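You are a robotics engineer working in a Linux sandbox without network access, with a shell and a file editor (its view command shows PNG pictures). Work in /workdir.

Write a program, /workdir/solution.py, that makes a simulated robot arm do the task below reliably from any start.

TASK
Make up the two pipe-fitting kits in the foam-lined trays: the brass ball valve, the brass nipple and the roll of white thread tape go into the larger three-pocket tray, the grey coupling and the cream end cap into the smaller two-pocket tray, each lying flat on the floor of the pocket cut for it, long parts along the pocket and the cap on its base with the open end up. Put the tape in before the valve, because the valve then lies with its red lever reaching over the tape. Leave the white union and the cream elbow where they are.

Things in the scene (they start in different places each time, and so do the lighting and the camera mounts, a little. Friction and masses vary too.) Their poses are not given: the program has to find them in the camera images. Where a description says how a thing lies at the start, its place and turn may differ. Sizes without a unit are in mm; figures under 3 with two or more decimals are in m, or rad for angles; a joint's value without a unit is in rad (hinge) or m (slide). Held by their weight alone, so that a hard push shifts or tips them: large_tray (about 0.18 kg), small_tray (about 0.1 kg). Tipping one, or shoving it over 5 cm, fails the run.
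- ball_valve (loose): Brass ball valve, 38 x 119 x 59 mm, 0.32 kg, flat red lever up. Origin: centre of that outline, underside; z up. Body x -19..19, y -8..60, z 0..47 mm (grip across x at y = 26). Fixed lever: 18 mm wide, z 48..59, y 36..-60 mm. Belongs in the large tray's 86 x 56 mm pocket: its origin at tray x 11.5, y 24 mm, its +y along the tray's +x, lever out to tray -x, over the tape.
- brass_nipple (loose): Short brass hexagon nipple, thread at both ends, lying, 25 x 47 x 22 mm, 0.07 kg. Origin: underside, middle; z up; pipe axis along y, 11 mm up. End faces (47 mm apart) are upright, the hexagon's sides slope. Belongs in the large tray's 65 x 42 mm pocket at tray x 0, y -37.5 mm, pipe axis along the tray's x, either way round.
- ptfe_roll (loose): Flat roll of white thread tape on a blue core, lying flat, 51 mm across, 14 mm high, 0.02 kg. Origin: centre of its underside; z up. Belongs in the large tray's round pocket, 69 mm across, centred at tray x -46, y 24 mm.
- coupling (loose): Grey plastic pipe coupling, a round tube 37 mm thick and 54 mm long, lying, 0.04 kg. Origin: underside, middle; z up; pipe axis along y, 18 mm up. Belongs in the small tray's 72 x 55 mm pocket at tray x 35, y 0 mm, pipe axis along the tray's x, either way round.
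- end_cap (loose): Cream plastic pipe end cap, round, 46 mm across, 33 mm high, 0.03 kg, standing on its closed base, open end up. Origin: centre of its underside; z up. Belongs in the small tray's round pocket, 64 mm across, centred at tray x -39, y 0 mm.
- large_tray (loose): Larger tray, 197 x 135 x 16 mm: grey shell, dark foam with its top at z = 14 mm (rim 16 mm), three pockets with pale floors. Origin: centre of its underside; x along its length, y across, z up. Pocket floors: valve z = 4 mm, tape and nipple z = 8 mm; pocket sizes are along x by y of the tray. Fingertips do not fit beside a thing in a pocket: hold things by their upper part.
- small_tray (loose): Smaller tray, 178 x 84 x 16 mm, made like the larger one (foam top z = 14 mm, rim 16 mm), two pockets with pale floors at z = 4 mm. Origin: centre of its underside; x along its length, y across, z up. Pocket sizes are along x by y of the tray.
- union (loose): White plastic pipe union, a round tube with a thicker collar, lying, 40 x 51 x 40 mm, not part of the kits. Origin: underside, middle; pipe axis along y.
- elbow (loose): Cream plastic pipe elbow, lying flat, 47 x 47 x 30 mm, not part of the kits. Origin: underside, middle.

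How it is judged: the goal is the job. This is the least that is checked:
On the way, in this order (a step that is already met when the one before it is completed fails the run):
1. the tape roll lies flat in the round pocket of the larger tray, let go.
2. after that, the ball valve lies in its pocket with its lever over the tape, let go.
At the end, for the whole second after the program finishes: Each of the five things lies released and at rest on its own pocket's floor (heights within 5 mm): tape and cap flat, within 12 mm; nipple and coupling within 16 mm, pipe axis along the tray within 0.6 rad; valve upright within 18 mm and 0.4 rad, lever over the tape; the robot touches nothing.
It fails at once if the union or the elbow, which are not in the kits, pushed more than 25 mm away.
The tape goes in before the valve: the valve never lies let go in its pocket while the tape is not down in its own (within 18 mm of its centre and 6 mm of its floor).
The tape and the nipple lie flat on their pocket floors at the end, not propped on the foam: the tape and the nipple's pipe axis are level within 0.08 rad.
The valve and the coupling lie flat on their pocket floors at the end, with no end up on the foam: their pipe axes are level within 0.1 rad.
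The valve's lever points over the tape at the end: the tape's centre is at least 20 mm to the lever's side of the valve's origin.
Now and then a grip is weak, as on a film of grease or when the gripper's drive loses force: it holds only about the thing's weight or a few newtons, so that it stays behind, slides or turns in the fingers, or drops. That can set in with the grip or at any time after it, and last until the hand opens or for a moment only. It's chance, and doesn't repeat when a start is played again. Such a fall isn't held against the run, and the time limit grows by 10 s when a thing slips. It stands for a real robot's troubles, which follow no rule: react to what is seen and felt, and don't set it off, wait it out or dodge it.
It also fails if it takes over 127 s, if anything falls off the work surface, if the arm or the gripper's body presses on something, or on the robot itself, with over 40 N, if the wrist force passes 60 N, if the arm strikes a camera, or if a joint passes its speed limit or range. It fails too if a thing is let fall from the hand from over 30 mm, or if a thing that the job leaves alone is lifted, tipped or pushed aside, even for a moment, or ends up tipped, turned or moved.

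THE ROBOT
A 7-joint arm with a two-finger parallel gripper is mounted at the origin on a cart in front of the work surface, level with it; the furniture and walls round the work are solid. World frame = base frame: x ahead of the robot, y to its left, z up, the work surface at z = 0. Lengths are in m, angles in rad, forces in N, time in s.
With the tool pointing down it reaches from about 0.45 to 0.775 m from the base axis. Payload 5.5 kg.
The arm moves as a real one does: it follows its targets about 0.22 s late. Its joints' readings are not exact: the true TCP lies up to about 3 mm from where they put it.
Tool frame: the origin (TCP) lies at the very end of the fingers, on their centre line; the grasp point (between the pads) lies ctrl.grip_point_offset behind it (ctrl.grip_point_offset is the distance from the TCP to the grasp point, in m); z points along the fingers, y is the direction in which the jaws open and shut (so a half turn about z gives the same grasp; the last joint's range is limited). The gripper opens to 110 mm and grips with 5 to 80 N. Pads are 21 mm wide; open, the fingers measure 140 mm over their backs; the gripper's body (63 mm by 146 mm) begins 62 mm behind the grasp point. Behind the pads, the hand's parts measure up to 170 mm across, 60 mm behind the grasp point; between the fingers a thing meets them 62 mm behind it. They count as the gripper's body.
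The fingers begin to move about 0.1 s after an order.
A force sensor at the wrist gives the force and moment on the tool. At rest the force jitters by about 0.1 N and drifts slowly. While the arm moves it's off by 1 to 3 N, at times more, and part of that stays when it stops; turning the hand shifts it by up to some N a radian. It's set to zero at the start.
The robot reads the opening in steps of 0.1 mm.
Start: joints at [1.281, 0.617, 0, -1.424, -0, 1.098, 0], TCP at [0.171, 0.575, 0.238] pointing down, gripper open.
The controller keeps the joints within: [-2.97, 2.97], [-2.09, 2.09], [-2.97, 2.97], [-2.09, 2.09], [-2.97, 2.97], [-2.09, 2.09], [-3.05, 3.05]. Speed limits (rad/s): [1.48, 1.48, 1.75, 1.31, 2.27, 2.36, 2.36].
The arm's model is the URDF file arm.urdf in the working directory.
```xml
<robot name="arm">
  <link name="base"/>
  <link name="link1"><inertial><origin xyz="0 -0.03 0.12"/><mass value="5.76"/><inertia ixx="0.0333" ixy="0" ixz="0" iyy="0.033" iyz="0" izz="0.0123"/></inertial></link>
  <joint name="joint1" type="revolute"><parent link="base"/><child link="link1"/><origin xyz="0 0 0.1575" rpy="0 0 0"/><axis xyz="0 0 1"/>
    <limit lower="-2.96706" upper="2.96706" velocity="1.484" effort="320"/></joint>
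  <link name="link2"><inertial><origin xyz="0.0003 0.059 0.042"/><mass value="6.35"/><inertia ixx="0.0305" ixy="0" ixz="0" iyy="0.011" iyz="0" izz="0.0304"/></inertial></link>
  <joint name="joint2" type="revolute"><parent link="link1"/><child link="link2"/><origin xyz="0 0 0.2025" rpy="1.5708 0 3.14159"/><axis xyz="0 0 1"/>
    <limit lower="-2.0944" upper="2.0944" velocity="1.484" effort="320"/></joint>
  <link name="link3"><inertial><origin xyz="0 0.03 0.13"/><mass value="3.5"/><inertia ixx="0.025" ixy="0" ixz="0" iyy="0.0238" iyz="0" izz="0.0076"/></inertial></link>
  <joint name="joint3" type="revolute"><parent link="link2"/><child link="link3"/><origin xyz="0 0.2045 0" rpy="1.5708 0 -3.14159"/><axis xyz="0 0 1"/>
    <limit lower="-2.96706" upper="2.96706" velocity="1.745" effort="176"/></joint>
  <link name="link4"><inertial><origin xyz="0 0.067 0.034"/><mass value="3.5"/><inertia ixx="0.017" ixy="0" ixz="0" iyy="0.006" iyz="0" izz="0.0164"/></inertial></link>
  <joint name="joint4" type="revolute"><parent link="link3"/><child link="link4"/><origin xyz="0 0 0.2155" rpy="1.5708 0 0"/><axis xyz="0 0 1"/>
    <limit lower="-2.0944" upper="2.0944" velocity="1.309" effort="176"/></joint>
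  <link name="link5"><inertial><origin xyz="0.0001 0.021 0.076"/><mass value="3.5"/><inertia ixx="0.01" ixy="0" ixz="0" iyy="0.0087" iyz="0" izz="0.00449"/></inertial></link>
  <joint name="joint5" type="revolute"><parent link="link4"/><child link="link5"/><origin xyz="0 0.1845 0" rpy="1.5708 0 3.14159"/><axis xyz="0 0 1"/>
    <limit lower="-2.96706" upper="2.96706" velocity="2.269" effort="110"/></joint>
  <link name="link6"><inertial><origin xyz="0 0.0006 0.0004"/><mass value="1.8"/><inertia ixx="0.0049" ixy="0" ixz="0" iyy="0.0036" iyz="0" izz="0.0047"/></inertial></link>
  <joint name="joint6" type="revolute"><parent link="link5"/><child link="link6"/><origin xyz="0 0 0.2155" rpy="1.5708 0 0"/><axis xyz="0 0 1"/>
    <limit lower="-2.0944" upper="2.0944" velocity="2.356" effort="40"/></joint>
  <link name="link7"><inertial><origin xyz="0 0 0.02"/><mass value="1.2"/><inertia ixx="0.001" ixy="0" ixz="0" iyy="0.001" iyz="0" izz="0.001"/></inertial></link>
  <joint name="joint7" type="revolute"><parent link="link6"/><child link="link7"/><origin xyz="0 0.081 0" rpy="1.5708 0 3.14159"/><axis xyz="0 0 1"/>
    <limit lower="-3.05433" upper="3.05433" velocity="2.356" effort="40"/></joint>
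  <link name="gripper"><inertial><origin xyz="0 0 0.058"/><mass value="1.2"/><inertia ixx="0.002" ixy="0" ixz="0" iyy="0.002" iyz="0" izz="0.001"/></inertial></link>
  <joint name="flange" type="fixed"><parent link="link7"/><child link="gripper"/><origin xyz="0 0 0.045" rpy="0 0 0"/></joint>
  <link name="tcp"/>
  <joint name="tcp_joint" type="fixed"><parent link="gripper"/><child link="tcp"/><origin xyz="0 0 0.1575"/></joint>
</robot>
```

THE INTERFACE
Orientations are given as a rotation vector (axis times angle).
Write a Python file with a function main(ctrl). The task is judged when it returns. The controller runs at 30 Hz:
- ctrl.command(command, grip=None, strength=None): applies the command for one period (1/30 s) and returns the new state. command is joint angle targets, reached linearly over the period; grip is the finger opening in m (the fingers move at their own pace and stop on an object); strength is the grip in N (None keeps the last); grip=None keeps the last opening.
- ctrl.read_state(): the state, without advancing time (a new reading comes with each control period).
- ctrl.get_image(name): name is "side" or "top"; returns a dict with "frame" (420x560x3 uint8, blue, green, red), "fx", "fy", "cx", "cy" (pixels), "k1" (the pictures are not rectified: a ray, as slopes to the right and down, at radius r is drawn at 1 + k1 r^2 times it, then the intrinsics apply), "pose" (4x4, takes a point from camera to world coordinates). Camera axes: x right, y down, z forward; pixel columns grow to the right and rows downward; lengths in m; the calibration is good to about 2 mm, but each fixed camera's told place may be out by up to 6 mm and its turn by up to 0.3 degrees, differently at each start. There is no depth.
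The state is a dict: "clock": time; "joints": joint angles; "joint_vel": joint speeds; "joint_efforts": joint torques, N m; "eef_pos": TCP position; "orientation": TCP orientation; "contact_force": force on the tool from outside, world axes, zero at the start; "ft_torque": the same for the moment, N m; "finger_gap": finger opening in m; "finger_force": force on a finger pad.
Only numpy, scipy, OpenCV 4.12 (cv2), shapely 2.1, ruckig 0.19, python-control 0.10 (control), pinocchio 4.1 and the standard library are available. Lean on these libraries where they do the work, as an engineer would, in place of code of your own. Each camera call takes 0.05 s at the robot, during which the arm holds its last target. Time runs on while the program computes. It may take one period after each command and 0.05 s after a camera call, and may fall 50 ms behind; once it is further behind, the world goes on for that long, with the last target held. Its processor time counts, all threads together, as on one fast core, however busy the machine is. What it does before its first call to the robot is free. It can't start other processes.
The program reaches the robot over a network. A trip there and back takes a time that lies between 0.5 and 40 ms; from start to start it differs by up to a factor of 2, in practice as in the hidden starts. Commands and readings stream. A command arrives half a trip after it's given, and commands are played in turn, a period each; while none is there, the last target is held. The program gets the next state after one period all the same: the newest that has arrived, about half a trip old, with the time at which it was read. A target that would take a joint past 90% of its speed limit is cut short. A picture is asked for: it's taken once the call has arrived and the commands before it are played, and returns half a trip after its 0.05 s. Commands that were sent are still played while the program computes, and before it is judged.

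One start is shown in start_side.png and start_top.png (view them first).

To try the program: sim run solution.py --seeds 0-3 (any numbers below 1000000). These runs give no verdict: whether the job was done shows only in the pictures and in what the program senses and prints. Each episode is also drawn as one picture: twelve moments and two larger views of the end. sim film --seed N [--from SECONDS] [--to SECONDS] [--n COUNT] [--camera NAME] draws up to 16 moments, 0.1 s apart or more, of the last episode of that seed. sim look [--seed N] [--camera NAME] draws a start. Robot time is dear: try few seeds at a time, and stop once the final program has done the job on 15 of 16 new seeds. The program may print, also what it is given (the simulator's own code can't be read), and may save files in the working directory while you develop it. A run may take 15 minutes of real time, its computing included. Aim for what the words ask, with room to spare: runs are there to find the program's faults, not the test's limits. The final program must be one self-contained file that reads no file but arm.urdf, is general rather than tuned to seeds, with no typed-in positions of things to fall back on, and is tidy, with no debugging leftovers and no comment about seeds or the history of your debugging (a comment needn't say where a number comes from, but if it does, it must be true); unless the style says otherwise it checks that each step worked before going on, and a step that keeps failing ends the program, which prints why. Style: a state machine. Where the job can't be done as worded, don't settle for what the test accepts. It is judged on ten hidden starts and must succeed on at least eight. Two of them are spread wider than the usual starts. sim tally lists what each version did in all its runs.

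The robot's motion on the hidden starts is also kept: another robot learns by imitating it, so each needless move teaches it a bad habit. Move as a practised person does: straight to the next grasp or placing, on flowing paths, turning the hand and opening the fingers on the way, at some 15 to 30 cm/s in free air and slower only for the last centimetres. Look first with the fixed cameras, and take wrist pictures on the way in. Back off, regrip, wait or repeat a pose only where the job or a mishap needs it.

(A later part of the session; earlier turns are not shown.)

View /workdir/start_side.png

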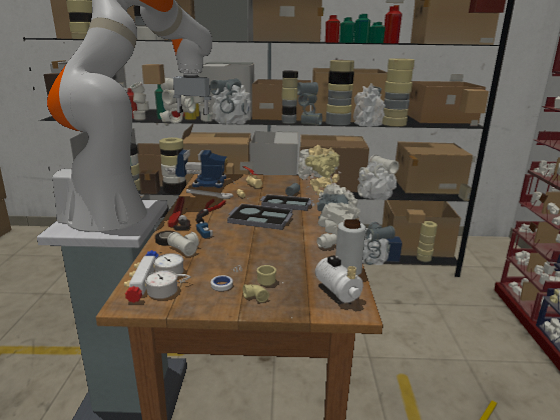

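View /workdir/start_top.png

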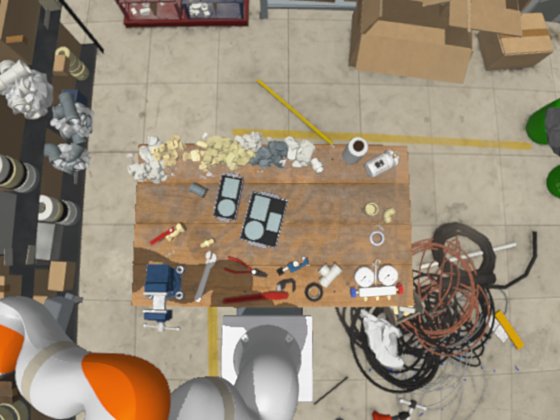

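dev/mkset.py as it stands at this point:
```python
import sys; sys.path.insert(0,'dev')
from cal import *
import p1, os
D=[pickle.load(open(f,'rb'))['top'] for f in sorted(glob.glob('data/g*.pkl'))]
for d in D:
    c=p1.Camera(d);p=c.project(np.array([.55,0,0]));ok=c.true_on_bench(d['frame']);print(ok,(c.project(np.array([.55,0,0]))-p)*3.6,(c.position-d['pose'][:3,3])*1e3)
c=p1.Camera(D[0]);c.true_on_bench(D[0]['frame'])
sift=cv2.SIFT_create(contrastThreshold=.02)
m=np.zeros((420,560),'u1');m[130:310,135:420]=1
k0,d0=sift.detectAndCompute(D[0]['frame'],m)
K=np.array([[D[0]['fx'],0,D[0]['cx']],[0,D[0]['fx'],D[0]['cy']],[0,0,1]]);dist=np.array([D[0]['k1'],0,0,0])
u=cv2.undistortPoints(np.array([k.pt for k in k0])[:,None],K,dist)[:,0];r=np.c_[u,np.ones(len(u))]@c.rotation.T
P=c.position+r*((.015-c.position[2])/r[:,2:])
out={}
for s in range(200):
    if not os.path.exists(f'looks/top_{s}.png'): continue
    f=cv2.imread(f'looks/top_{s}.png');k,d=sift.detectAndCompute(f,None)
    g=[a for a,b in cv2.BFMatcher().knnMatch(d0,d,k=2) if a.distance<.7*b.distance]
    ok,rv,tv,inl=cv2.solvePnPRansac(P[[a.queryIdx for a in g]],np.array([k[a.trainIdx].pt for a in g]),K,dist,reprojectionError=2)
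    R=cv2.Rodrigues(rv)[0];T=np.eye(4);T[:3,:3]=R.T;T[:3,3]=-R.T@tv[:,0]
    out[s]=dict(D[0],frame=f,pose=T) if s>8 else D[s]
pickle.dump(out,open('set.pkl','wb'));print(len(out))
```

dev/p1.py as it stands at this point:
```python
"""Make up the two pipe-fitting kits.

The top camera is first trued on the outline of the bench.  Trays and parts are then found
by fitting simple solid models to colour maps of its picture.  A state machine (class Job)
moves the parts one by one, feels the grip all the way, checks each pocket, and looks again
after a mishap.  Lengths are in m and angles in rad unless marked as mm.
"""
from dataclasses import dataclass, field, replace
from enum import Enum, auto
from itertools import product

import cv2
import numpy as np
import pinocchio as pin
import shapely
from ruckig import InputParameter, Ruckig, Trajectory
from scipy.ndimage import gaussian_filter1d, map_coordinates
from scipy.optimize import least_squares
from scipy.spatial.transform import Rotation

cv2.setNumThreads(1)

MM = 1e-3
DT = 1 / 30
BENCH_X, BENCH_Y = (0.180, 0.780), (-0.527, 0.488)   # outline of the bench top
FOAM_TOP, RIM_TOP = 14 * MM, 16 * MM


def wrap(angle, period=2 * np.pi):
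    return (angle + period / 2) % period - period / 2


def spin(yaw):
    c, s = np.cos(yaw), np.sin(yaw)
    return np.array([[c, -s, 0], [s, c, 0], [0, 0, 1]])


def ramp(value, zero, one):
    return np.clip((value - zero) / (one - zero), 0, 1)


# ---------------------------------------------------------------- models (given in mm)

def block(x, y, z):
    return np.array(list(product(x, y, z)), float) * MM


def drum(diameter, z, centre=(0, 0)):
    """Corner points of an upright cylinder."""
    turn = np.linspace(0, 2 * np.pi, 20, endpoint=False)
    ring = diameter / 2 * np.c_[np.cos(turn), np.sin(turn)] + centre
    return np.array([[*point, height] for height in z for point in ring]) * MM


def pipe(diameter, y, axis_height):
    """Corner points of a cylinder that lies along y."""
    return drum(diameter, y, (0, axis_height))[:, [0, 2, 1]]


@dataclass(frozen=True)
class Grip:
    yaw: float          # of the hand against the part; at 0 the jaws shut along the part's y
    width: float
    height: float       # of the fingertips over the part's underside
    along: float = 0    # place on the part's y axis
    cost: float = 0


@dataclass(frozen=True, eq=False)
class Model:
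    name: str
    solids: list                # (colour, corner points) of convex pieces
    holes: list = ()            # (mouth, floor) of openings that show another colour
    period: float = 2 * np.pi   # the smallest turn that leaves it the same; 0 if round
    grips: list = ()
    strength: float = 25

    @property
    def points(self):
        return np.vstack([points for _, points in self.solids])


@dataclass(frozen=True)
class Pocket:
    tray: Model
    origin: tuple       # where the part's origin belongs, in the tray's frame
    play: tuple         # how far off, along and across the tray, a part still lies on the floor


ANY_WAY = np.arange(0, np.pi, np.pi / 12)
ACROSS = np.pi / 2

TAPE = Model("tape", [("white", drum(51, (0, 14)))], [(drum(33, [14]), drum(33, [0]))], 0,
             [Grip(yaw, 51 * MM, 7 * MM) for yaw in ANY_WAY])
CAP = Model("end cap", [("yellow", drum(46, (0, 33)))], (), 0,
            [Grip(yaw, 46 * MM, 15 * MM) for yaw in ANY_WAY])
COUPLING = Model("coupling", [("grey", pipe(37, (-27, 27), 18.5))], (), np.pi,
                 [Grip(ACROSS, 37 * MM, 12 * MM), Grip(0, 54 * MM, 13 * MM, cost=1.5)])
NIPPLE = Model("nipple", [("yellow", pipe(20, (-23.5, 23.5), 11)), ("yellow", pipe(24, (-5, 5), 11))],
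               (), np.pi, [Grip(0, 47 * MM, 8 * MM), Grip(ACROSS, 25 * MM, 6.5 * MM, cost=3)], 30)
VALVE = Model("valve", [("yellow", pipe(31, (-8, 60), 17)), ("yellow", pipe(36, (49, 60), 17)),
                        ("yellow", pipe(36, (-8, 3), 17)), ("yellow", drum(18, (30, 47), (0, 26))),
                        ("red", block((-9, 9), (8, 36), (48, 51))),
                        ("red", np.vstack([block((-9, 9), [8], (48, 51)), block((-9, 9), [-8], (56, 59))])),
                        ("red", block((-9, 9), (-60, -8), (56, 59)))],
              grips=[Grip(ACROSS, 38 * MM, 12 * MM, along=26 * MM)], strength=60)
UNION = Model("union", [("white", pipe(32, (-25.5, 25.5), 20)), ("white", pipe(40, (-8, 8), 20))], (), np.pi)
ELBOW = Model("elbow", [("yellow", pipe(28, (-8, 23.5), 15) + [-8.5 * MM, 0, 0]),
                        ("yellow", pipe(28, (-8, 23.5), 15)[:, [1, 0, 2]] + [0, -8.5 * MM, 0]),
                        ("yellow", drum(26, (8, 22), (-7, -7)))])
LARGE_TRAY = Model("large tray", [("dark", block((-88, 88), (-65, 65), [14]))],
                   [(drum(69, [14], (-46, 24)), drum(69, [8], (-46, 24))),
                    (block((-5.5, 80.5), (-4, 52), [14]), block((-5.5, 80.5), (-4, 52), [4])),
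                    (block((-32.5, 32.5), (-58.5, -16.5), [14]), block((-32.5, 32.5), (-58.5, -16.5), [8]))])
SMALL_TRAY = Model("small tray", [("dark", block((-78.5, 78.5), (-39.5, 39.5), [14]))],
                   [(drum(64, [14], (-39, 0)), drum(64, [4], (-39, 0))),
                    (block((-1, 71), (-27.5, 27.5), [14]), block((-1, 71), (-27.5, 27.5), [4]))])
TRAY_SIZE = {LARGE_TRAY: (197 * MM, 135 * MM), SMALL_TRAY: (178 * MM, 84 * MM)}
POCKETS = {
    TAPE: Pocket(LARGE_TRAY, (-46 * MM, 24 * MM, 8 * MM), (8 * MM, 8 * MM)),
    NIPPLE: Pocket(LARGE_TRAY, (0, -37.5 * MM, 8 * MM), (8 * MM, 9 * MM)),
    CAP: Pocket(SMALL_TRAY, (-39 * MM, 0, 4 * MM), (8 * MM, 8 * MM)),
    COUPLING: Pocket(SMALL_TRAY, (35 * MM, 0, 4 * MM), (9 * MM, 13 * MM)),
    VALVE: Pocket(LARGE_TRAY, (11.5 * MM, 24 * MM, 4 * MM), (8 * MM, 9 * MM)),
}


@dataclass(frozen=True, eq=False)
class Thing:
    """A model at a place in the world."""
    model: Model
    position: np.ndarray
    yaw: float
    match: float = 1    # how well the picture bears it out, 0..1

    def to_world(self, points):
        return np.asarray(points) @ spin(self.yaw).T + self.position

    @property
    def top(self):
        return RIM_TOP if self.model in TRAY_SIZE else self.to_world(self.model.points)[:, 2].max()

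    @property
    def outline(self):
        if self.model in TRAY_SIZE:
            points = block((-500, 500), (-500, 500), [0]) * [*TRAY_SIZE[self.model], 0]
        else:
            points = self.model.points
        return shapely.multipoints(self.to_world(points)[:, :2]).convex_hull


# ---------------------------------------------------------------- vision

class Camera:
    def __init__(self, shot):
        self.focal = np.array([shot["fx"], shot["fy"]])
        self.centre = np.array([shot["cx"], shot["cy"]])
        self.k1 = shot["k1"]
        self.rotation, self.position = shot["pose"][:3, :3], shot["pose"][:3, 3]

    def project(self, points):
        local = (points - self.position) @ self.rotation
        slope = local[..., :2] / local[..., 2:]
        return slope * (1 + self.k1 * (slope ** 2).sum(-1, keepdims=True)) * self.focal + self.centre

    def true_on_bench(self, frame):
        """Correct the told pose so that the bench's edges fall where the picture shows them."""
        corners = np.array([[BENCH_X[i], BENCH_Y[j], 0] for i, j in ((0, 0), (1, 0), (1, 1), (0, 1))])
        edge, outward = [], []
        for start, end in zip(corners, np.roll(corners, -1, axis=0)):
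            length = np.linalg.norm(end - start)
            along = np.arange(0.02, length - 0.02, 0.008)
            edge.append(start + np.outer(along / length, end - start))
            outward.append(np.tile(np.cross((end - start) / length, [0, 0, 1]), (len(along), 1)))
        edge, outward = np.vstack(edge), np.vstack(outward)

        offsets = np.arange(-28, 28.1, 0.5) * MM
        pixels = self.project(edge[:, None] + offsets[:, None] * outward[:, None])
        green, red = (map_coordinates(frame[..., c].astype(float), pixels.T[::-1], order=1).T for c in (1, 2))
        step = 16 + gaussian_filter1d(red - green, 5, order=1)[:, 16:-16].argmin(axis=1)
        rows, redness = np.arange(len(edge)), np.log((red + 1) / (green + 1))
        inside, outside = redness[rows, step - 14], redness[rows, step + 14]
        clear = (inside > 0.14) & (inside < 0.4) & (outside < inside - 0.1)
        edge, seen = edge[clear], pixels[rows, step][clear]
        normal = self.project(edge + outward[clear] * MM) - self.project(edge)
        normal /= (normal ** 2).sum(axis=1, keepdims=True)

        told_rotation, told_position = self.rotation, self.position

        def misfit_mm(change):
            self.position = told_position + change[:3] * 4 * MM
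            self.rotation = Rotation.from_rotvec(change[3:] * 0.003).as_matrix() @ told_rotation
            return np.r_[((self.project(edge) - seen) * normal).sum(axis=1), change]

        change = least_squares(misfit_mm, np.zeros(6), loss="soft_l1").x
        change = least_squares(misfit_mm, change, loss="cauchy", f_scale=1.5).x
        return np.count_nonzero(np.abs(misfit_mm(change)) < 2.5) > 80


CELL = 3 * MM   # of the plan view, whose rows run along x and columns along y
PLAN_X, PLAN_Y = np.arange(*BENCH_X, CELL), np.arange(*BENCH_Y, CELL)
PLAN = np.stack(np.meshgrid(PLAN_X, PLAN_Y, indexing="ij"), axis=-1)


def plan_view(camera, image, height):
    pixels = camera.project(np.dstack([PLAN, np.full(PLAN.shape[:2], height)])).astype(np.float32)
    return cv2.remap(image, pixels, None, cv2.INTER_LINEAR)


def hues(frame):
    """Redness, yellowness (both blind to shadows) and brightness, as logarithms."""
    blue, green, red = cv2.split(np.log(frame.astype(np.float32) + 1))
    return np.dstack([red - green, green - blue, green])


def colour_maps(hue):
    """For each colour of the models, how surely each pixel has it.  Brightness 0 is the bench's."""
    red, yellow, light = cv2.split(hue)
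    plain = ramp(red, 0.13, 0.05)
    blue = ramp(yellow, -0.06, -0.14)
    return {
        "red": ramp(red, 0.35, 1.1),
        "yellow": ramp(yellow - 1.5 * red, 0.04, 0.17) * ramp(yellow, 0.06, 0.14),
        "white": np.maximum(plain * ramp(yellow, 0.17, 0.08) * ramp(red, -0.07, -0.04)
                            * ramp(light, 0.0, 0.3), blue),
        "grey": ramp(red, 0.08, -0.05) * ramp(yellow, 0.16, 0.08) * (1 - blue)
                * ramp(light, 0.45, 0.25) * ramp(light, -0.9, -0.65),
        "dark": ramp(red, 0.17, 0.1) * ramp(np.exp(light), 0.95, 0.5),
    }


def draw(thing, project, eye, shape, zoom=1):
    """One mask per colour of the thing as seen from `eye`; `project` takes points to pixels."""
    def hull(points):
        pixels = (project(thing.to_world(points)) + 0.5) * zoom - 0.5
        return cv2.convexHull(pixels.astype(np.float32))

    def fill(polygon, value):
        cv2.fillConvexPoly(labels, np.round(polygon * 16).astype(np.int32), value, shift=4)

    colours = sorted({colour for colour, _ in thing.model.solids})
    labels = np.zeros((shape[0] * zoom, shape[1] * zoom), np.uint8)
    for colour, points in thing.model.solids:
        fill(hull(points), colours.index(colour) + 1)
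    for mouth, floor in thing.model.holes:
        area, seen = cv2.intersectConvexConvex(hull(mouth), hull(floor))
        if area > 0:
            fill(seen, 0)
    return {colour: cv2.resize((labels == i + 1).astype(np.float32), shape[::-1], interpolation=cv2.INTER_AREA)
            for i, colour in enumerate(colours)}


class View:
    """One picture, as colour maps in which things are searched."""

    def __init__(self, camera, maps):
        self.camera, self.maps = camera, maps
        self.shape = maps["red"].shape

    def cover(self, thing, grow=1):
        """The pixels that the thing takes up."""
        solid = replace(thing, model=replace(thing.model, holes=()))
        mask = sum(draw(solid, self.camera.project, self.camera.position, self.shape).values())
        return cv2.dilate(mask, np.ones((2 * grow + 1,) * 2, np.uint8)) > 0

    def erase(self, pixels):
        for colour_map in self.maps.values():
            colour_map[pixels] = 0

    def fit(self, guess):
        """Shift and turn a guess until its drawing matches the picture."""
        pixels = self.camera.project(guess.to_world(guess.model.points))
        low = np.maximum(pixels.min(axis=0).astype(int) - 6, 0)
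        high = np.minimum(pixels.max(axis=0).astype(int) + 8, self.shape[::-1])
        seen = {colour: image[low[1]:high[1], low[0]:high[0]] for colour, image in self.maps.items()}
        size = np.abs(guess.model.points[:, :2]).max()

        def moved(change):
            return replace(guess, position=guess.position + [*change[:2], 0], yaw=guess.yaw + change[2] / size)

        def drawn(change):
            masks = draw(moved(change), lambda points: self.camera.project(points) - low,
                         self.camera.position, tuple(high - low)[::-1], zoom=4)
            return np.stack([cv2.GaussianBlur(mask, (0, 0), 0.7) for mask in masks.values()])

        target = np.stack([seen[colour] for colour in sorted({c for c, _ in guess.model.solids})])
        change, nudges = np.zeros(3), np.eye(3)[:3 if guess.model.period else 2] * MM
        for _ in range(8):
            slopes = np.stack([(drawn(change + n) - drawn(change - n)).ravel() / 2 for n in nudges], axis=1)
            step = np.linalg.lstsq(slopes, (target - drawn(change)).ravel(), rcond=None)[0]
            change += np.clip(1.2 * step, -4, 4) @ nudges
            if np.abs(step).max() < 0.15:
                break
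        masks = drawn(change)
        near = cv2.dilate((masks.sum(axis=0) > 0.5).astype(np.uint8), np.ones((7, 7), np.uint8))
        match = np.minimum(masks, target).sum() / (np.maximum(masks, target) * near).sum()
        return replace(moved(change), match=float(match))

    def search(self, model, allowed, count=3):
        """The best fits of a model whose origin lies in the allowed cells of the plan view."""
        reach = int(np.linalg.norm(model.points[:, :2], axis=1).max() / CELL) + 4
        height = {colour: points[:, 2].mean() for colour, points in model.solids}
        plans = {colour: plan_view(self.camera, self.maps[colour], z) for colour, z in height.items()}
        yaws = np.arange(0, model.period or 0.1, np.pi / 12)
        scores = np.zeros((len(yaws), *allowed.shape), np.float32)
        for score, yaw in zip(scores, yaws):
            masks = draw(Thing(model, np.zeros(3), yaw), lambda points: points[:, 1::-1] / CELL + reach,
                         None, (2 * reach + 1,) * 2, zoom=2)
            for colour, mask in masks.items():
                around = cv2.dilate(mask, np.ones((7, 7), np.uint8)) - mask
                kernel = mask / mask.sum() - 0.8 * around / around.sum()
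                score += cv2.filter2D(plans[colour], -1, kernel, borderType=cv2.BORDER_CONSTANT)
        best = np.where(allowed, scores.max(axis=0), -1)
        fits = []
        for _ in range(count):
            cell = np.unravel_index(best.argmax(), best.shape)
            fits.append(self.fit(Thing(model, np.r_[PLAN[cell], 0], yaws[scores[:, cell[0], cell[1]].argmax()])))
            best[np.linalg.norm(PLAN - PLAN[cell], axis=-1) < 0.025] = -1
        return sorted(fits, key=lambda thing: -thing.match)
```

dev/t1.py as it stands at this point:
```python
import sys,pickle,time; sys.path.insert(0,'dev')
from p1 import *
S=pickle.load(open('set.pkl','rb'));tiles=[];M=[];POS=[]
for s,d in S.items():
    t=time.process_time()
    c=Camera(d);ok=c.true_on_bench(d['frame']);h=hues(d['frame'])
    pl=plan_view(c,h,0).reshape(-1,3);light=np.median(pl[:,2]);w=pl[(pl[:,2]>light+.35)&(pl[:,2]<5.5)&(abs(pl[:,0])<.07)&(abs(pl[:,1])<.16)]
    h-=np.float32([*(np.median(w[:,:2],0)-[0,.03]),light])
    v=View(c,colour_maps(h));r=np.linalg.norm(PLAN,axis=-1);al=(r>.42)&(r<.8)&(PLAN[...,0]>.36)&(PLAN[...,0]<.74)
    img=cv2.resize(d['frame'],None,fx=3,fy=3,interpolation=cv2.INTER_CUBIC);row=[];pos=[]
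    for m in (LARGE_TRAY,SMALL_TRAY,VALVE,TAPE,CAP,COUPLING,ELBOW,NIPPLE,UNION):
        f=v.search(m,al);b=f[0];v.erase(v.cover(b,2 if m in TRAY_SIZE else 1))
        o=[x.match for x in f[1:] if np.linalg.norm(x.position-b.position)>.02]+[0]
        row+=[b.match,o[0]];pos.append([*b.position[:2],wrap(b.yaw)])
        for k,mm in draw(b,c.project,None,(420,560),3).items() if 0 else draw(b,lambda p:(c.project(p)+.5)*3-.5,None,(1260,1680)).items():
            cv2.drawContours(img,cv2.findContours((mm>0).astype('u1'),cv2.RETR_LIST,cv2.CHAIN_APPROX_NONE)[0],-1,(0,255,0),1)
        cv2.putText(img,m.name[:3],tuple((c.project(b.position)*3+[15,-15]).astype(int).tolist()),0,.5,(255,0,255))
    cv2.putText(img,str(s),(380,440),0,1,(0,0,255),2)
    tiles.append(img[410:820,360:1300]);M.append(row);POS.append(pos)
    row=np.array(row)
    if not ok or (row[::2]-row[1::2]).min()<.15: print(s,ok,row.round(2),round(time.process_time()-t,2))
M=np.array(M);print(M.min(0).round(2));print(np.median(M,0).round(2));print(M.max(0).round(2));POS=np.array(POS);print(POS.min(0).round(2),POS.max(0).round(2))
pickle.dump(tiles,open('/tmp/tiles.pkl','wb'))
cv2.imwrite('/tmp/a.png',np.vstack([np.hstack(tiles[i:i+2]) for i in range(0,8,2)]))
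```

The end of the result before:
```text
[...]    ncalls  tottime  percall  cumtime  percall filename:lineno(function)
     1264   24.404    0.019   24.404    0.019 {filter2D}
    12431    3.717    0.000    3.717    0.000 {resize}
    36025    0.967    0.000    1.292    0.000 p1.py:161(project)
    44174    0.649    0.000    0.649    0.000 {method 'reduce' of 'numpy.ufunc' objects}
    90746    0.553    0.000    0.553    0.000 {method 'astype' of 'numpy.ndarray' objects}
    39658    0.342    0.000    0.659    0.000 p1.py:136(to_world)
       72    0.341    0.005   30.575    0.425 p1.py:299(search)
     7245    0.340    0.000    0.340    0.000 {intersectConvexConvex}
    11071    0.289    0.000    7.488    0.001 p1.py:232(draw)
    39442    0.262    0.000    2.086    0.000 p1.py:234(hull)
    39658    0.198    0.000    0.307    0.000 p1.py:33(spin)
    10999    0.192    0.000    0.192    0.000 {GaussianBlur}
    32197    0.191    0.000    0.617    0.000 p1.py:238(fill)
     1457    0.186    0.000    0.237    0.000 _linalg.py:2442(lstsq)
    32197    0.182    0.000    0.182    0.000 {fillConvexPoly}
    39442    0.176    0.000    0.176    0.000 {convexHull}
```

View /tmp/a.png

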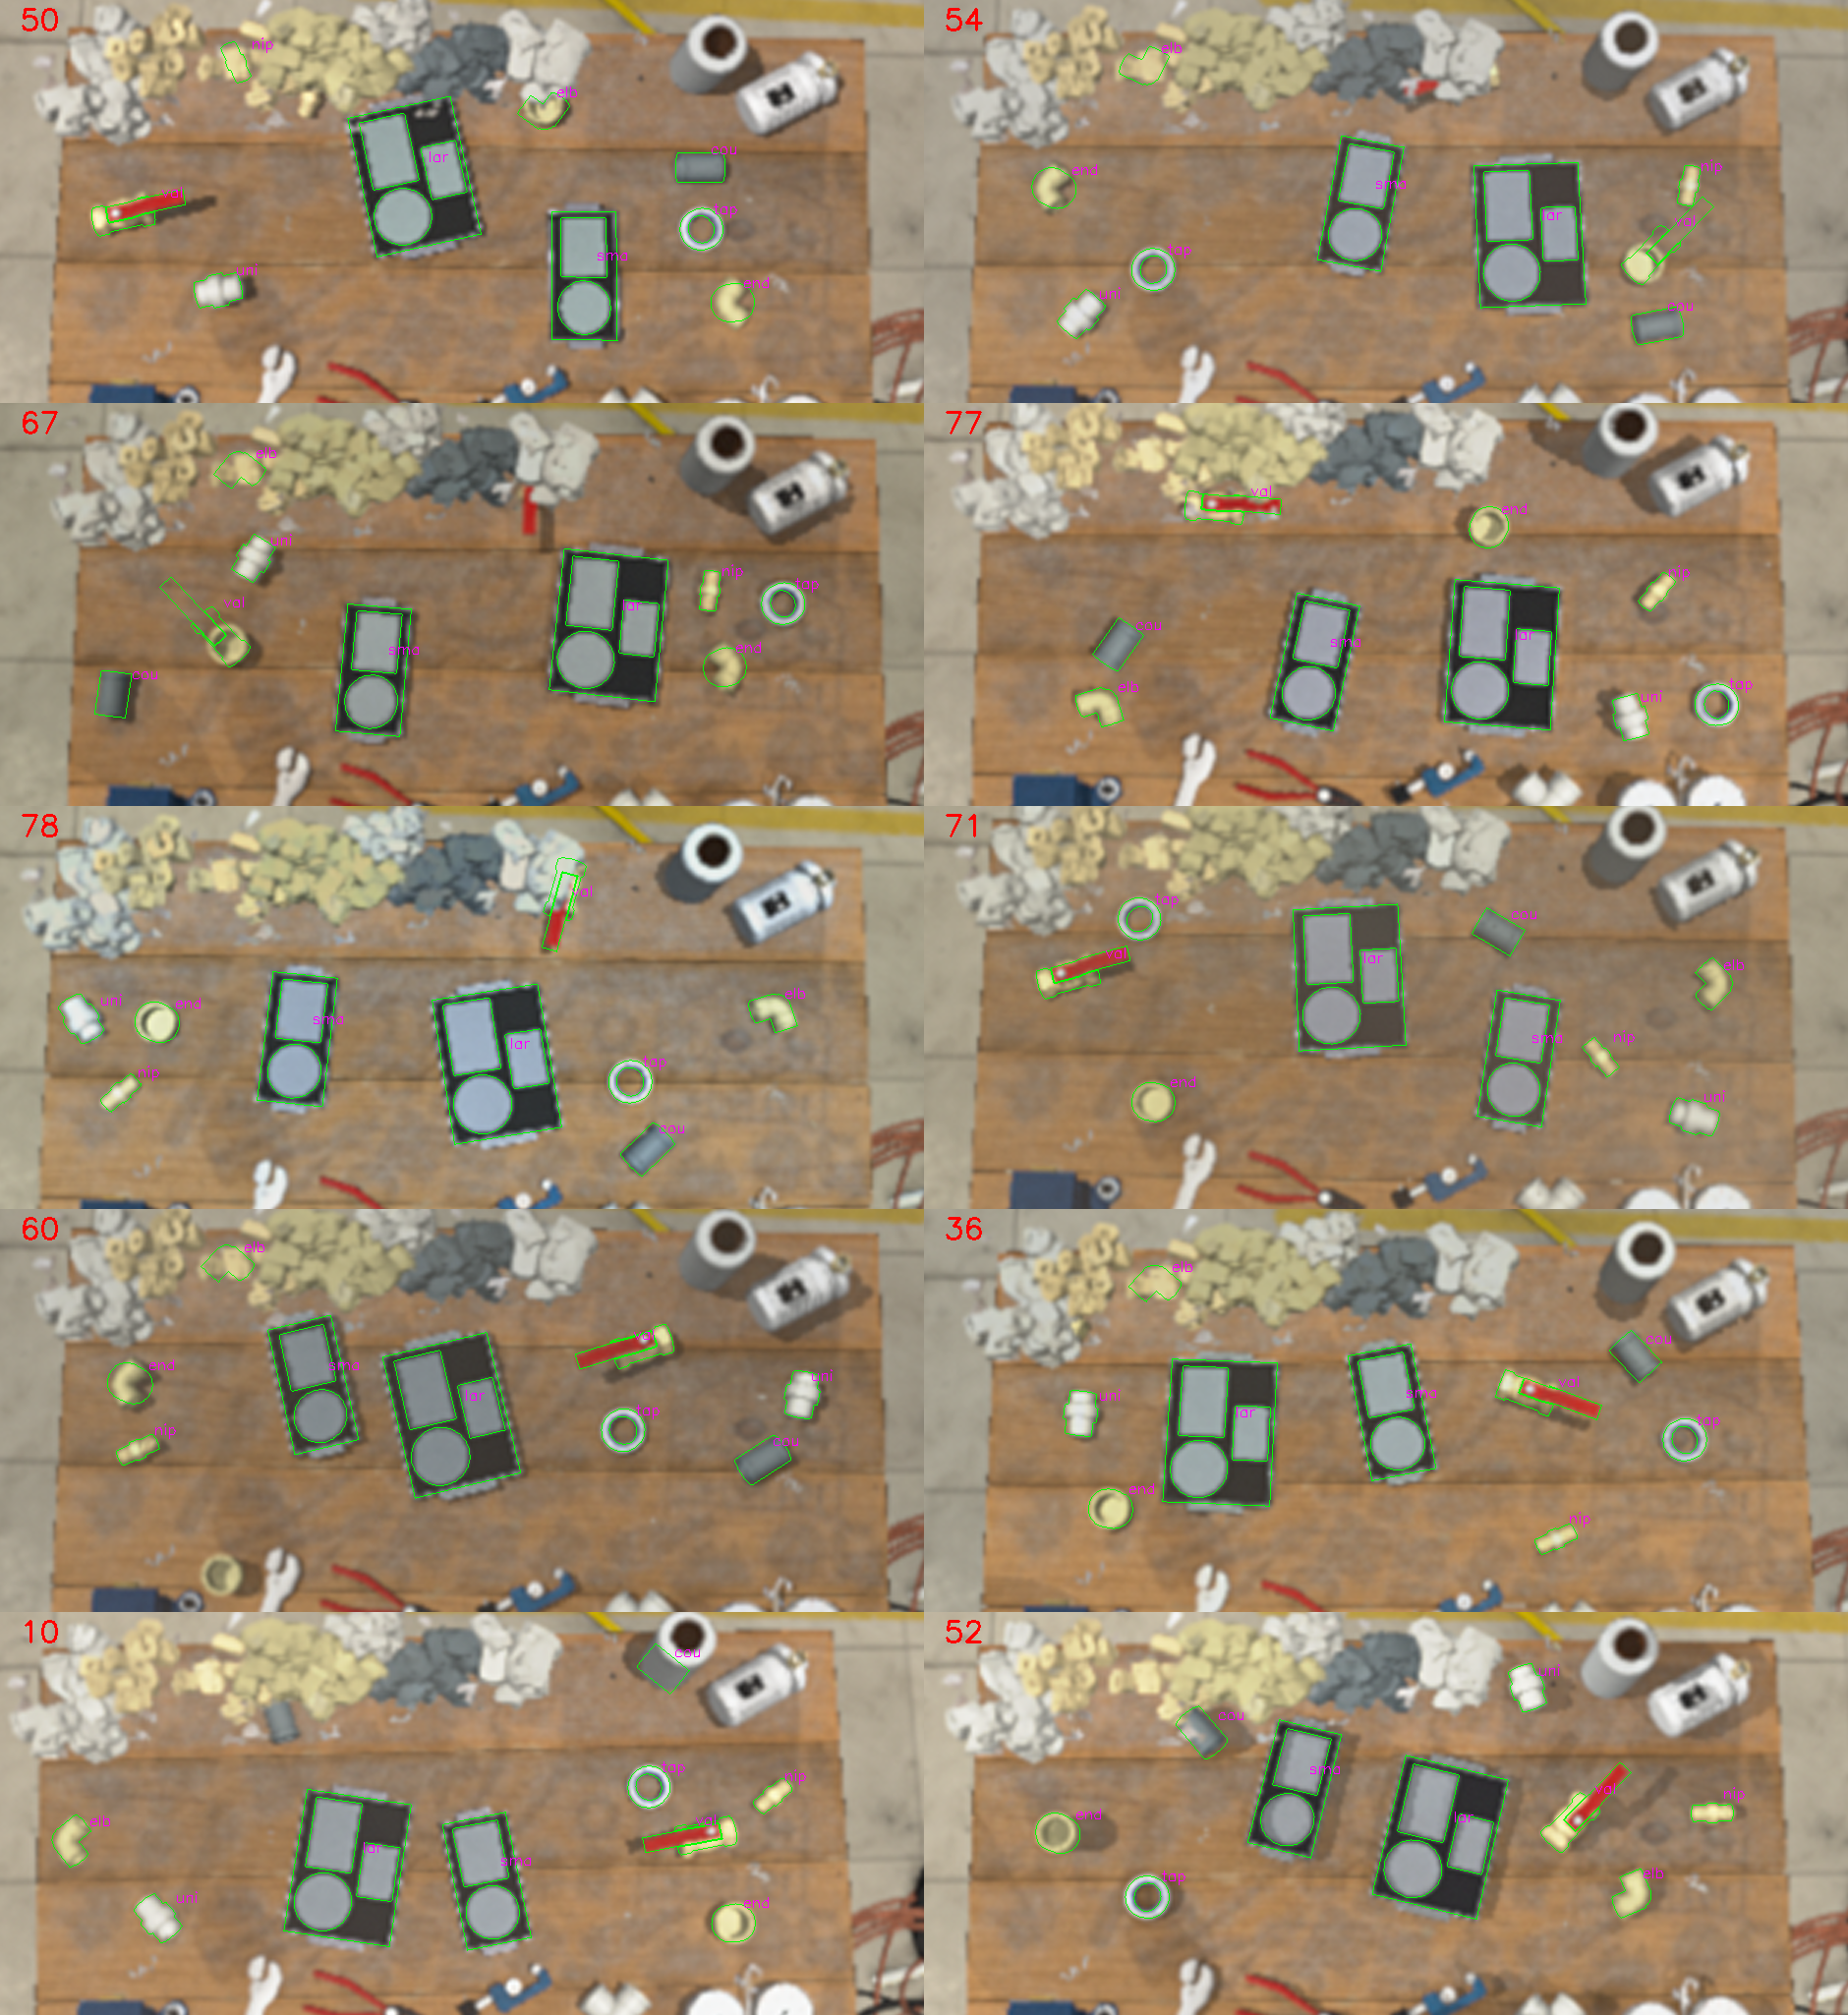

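```bash
cd /workdir; python3 - <<'E'
s=open('dev/p1.py').read()
s=s.replace("(0.180, 0.780), (-0.527, 0.488)","(0.181, 0.778), (-0.528, 0.488)")
s=s.replace("from scipy.ndimage","from scipy import fft\nfrom scipy.ndimage").replace("from itertools","from functools import cache\nfrom itertools")
s=s.replace('[("white", drum(51, (0, 14)))]','[("tape", drum(51, (0, 14)))]')
s=s.replace('''            self.position = told_position + change[:3] * 4 * MM
            self.rotation = Rotation.from_rotvec(change[3:] * 0.003).as_matrix() @ told_rotation
''','''            self.position = told_position + [0, 0, change[0] * 4 * MM]
            self.rotation = Rotation.from_rotvec(change[1:] * 0.003).as_matrix() @ told_rotation
''').replace("np.zeros(6), loss","np.zeros(4), loss")
s=s.replace('''    @property
    def points(self):
        return np.vstack([points for _, points in self.solids])
''','''    @cached_property
    def points(self):
        return np.vstack([points for _, points in self.solids])

    @cached_property
    def colours(self):
        return sorted({colour for colour, _ in self.solids})
''').replace("import cache","import cache, cached_property")
s=s[:s.index("CELL = 3")]+'''CELL = 4 * MM   # of the plan view, whose rows run along x and columns along y
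PLAN = np.stack(np.meshgrid(np.arange(*BENCH_X, CELL), np.arange(*BENCH_Y, CELL), indexing="ij"), axis=-1)
PADDED = (180, 288)


def grow(mask, pixels):
    return cv2.dilate(mask.astype(np.float32), np.ones((2 * pixels + 1,) * 2, np.uint8))


def plan_view(camera, image, height):
    pixels = camera.project(np.dstack([PLAN, np.full(PLAN.shape[:2], height)])).astype(np.float32)
    return cv2.remap(image, pixels, None, cv2.INTER_LINEAR)


def hues(frame):
    """Redness, yellowness (both blind to shadows) and brightness, as logarithms."""
    blue, green, red = cv2.split(np.log(frame.astype(np.float32) + 1))
    return np.dstack([red - green, green - blue, green])


def white_balance(camera, hue):
    """The hues to subtract so that white things are neutral and the bench's brightness is 0."""
    red, yellow, light = plan_view(camera, hue, 0).reshape(-1, 3).T
    white = (light > np.percentile(light, 85)) & (light < 5.5) & (abs(red) < 0.08) & (abs(yellow) < 0.18)
    return np.float32([np.median(red[white]), np.median(yellow[white]) - 0.03, np.median(light)])


def colour_maps(hue):
    """For each colour, how surely each pixel has it."""
    red, yellow, light = cv2.split(hue)
    blue = ramp(yellow, -0.05, -0.12)
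    pale = ramp(red, 0.13, 0.05) * ramp(yellow, 0.17, 0.08)
    slate = ramp(red, -0.03, -0.055) * ramp(light, 0.45, 0.3) * ramp(light, -0.9, -0.65) * (1 - blue)
    white = pale * ramp(light, -0.05, 0.25)
    return {
        "wood": ramp(red, 0.07, 0.13) * ramp(red, 0.6, 0.4) * ramp(yellow - 1.5 * red, 0.17, 0.06),
        "red": ramp(red, 0.35, 1.1),
        "yellow": ramp(yellow - 1.5 * red, 0.04, 0.17) * ramp(yellow, 0.06, 0.14),
        "white": white,
        "tape": np.maximum(white, blue) * grow(blue, 4),
        "grey": ramp(red, 0.11, -0.02) * ramp(yellow, 0.2, 0.1) * ramp(light, 0.45, 0.25)
                * ramp(light, -0.9, -0.65) * grow(cv2.blur(slate, (3, 3)), 2),
        "dark": ramp(red, 0.17, 0.1) * ramp(np.exp(light), 0.95, 0.5),
    }


def draw(thing, project, shape, zoom=1):
    """One mask per colour of the thing; `project` takes world points to pixels."""
    def hull(points):
        pixels = (project(thing.to_world(points)) + 0.5) * zoom - 0.5
        return cv2.convexHull(pixels.astype(np.float32))

    def fill(polygon, value):
        cv2.fillConvexPoly(labels, np.round(polygon * 16).astype(np.int32), value, shift=4)

    colours = thing.model.colours
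    labels = np.zeros((shape[0] * zoom, shape[1] * zoom), np.uint8)
    for colour, points in thing.model.solids:
        fill(hull(points), colours.index(colour) + 1)
    for mouth, floor in thing.model.holes:
        area, seen = cv2.intersectConvexConvex(hull(mouth), hull(floor))
        if area > 0:
            fill(seen, 0)
    return np.float32([cv2.resize(cv2.compare(labels, i + 1, cv2.CMP_EQ), shape[::-1], interpolation=cv2.INTER_AREA)
                       for i in range(len(colours))]) / 255


@cache
def templates(model):
    """The model's first colour in plan view at several turns: spectra of its area and of its border."""
    reach = int(np.linalg.norm(model.points[:, :2], axis=1).max() / CELL) + 4
    yaws = np.arange(0, model.period or 0.1, np.pi / 12)
    areas = np.array([draw(Thing(model, np.zeros(3), yaw), lambda points: reach - points[:, 1::-1] / CELL,
                           (2 * reach + 1,) * 2, zoom=3)[0] for yaw in yaws])
    borders = np.array([grow(area, 2) for area in areas]) - areas
    return yaws, reach, *(fft.rfft2(m / m.sum(axis=(1, 2), keepdims=True), PADDED) for m in (areas, borders))


class View:
    """One picture, as colour maps in which things are searched."""

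    def __init__(self, camera, hue):
        self.camera, self.hue = camera, hue
        self.shape = hue.shape[:2]
        self.maps = colour_maps(hue)
        self.hidden = np.zeros(self.shape, np.float32)   # pixels that may lie in front of a thing

    def cover(self, thing, margin=1):
        """The pixels that the thing takes up."""
        solid = replace(thing, model=replace(thing.model, holes=()))
        return grow(draw(solid, self.camera.project, self.shape).sum(axis=0), margin) > 0

    def erase(self, pixels):
        for colour_map in self.maps.values():
            colour_map[pixels] = 0

    def clutter(self):
        """The heaps and tools on the bench: patches of no wood that are too large for a part."""
        other = (self.maps["wood"] + self.maps["red"] < 0.5).astype(np.uint8)
        _, labels, stats, _ = cv2.connectedComponentsWithStats(other, connectivity=4)
        return (stats[labels, cv2.CC_STAT_AREA] > 600) & (other > 0)

    def fit(self, guess):
        """Shift and turn a guess until its drawing matches the picture."""
        model, thing = guess.model, guess
        pixels = self.camera.project(guess.to_world(model.points))
        low = np.maximum(pixels.min(axis=0).astype(int) - 6, 0)
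        high = np.minimum(pixels.max(axis=0).astype(int) + 8, self.shape[::-1])
        window = np.s_[low[1]:high[1], low[0]:high[0]]
        seen = np.stack([self.maps[colour][window] for colour in model.colours])
        hidden = self.hidden[window] * np.clip(1 - seen.sum(axis=0), 0, 1)
        weight = 1 - 0.85 * hidden
        size = np.abs(model.points[:, :2]).max()

        def moved(change_mm):
            x, y, turn = np.r_[change_mm, 0][:3] * MM
            return replace(thing, position=thing.position + [x, y, 0], yaw=thing.yaw + turn / size)

        def drawn(posed):
            masks = draw(posed, lambda points: self.camera.project(points) - low, hidden.shape, zoom=4)
            return np.stack([cv2.GaussianBlur(mask, (0, 0), 0.7) for mask in masks])

        masks = drawn(thing)
        for count in range(9):
            if count % 3 == 0:
                slopes = np.stack([((drawn(moved(nudge)) - drawn(moved(-nudge))) * weight).ravel() / 2
                                   for nudge in np.eye(3 if model.period else 2)], axis=1)
                solver = np.linalg.pinv(slopes.T @ slopes) @ slopes.T
            step = solver @ ((seen - masks) * weight).ravel()
            thing = moved(np.clip(1.2 * step, -4, 4))
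            masks = drawn(thing)
            if np.abs(step).max() < 0.15:
                break
        agree = np.minimum(masks, seen).sum()
        missing = (np.maximum(masks - seen, 0) * (1 - 0.75 * hidden)).sum()
        spilt = (np.maximum(seen - masks, 0) * grow(masks.sum(axis=0) > 0.5, 3)).sum()
        return replace(thing, match=float(agree / (agree + missing + spilt + 1)))

    def search(self, model, allowed, count=4):
        """The best fits of a model whose origin lies in the allowed cells of the plan view."""
        yaws, reach, areas, borders = templates(model)
        colour = model.colours[0]
        height = np.mean([points[:, 2].mean() for c, points in model.solids if c == colour])
        seen, hidden = (plan_view(self.camera, image, height) for image in (self.maps[colour], self.hidden))
        spectra = areas * fft.rfft2(seen + 0.3 * hidden * (1 - seen), PADDED) - 0.8 * borders * fft.rfft2(seen, PADDED)
        scores = fft.irfft2(spectra, PADDED)[:, reach:reach + len(PLAN), reach:reach + len(PLAN[0])]
        best = np.where(allowed, scores.max(axis=0), -1)
        fits, top = [], best.max()
        while len(fits) < count and best.max() > max(top - 0.25, 0):
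            cell = np.unravel_index(best.argmax(), best.shape)
            fits.append(self.fit(Thing(model, np.r_[PLAN[cell], 0], yaws[scores[:, cell[0], cell[1]].argmax()])))
            best[np.linalg.norm(PLAN - PLAN[cell], axis=-1) < 0.02] = -1
        return sorted(fits, key=lambda thing: -thing.match)
'''
open('dev/p1.py','w').write(s)
E
cat > dev/t1.py <<'E'
import sys,pickle,time; sys.path.insert(0,'dev')
from p1 import *
np.set_printoptions(linewidth=200,suppress=True)
S=pickle.load(open('set.pkl','rb'));tiles={};M=[];POS=[];T=[]
ALL=(LARGE_TRAY,SMALL_TRAY,VALVE,TAPE,CAP,COUPLING,ELBOW,NIPPLE,UNION)
for m in ALL: templates(m)
for s,d in S.items():
    t=time.process_time()
    c=Camera(d);ok=c.true_on_bench(d['frame']);h=hues(d['frame']);h-=white_balance(c,h)
    v=View(c,h);r=np.linalg.norm(PLAN,axis=-1);al=(r>.41)&(r<.8)&(PLAN[...,0]>.33)&(PLAN[...,0]<.75)
    F={};sec={};cl=v.clutter()
    for m in ALL[:2]:
        F[m]=v.search(m,al,1)[0];cov=v.cover(F[m],2);v.erase(cov);sec[m]=0;v.maps['wood'][cov]=1
    v.hidden=v.clutter().astype('f4')
    C={m:v.search(m,al) for m in ALL[2:]}
    while C:
        m=max(C,key=lambda m:C[m][0].match+(m is VALVE) if C[m] else 0);f=C.pop(m)
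        if not f: F[m]=Thing(m,np.zeros(3),0,0);sec[m]=0;continue
        F[m]=b=f[0];sec[m]=([x.match for x in f[1:] if np.linalg.norm(x.position-b.position)>.02]+[0])[0]
        v.erase(v.cover(b))
        for k in C:
            if any(x.outline.intersects(b.outline) for x in C[k][:1]): C[k]=v.search(k,al)
    T.append(time.process_time()-t)
    img=cv2.resize(d['frame'],None,fx=3,fy=3,interpolation=cv2.INTER_CUBIC);row=[];pos=[]
    for m in ALL:
        b=F[m];row+=[b.match,sec[m]];pos.append([*b.position[:2],np.hypot(*b.position[:2])])
        for mm in draw(b,lambda p:(c.project(p)+.5)*3-.5,(1260,1680)):
            cv2.drawContours(img,cv2.findContours((mm>0).astype('u1'),cv2.RETR_LIST,cv2.CHAIN_APPROX_NONE)[0],-1,(0,255,0),1)
        cv2.putText(img,m.name[:3],tuple((c.project(b.position)*3+[15,-15]).astype(int).tolist()),0,.5,(255,0,255))
    cv2.putText(img,str(s),(380,440),0,1,(0,0,255),2)
    tiles[s]=img[410:850,360:1300];M.append(row);POS.append(pos)
    row=np.array(row)
    if not ok or row[[4,6,8,10,14]].min()<.6 or (row[::2]-row[1::2])[[2,3,4,5,7]].min()<.12: print(s,ok,row[4:].round(2))
M=np.array(M);print(M.min(0).round(2));print(np.median(M,0).round(2));print(M.max(0).round(2));POS=np.array(POS);print(POS.min(0).round(2).T,POS.max(0).round(2).T,np.mean(T),max(T))
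pickle.dump(tiles,open('/tmp/tiles.pkl','wb'))
E
cat > dev/show.py <<'E'
import sys,pickle,cv2,numpy as np
t=pickle.load(open('/tmp/tiles.pkl','rb'));t=[t[int(i)] for i in sys.argv[1:]]
if len(t)%2:t.append(t[0]*0)
cv2.imwrite('/tmp/a.png',np.vstack([np.hstack(t[i:i+2]) for i in range(0,len(t),2)]))
E
python3 dev/mkset.py; python3 dev/t1.py;python3 dev/show.py 50 54 67 78 10 52 60 34
```

View /tmp/a.png

```text
True [-0.12 -4.03] [ 0.    0.   -1.24]
True [-6.7   3.96] [0.  0.  2.8]
True [-0.92  5.31] [0.   0.   4.66]
True [ 5.09 -0.89] [ 0.    0.   -2.07]
True [-1.74 -5.35] [ 0.    0.   -2.88]
True [0.38 0.81] [0.   0.   3.65]
True [ 2.38 -1.11] [ 0.    0.   -2.81]
True [-0.25 -2.78] [ 0.    0.   -0.08]
True [1.91 0.16] [ 0.    0.   -2.46]
100
Traceback (most recent call last):
  File "/workdir/dev/t1.py", line 13, in <module>
    F[m]=v.search(m,al,1)[0];cov=v.cover(F[m],2);v.erase(cov);sec[m]=0;v.maps['wood'][cov]=1
         ~~~~~~~~^^^^^^^^
  File "/workdir/dev/p1.py", line 352, in search
    best = np.where(allowed, scores.max(axis=0), -1)
ValueError: operands could not be broadcast together with shapes (150,254) (149,254) ()
```

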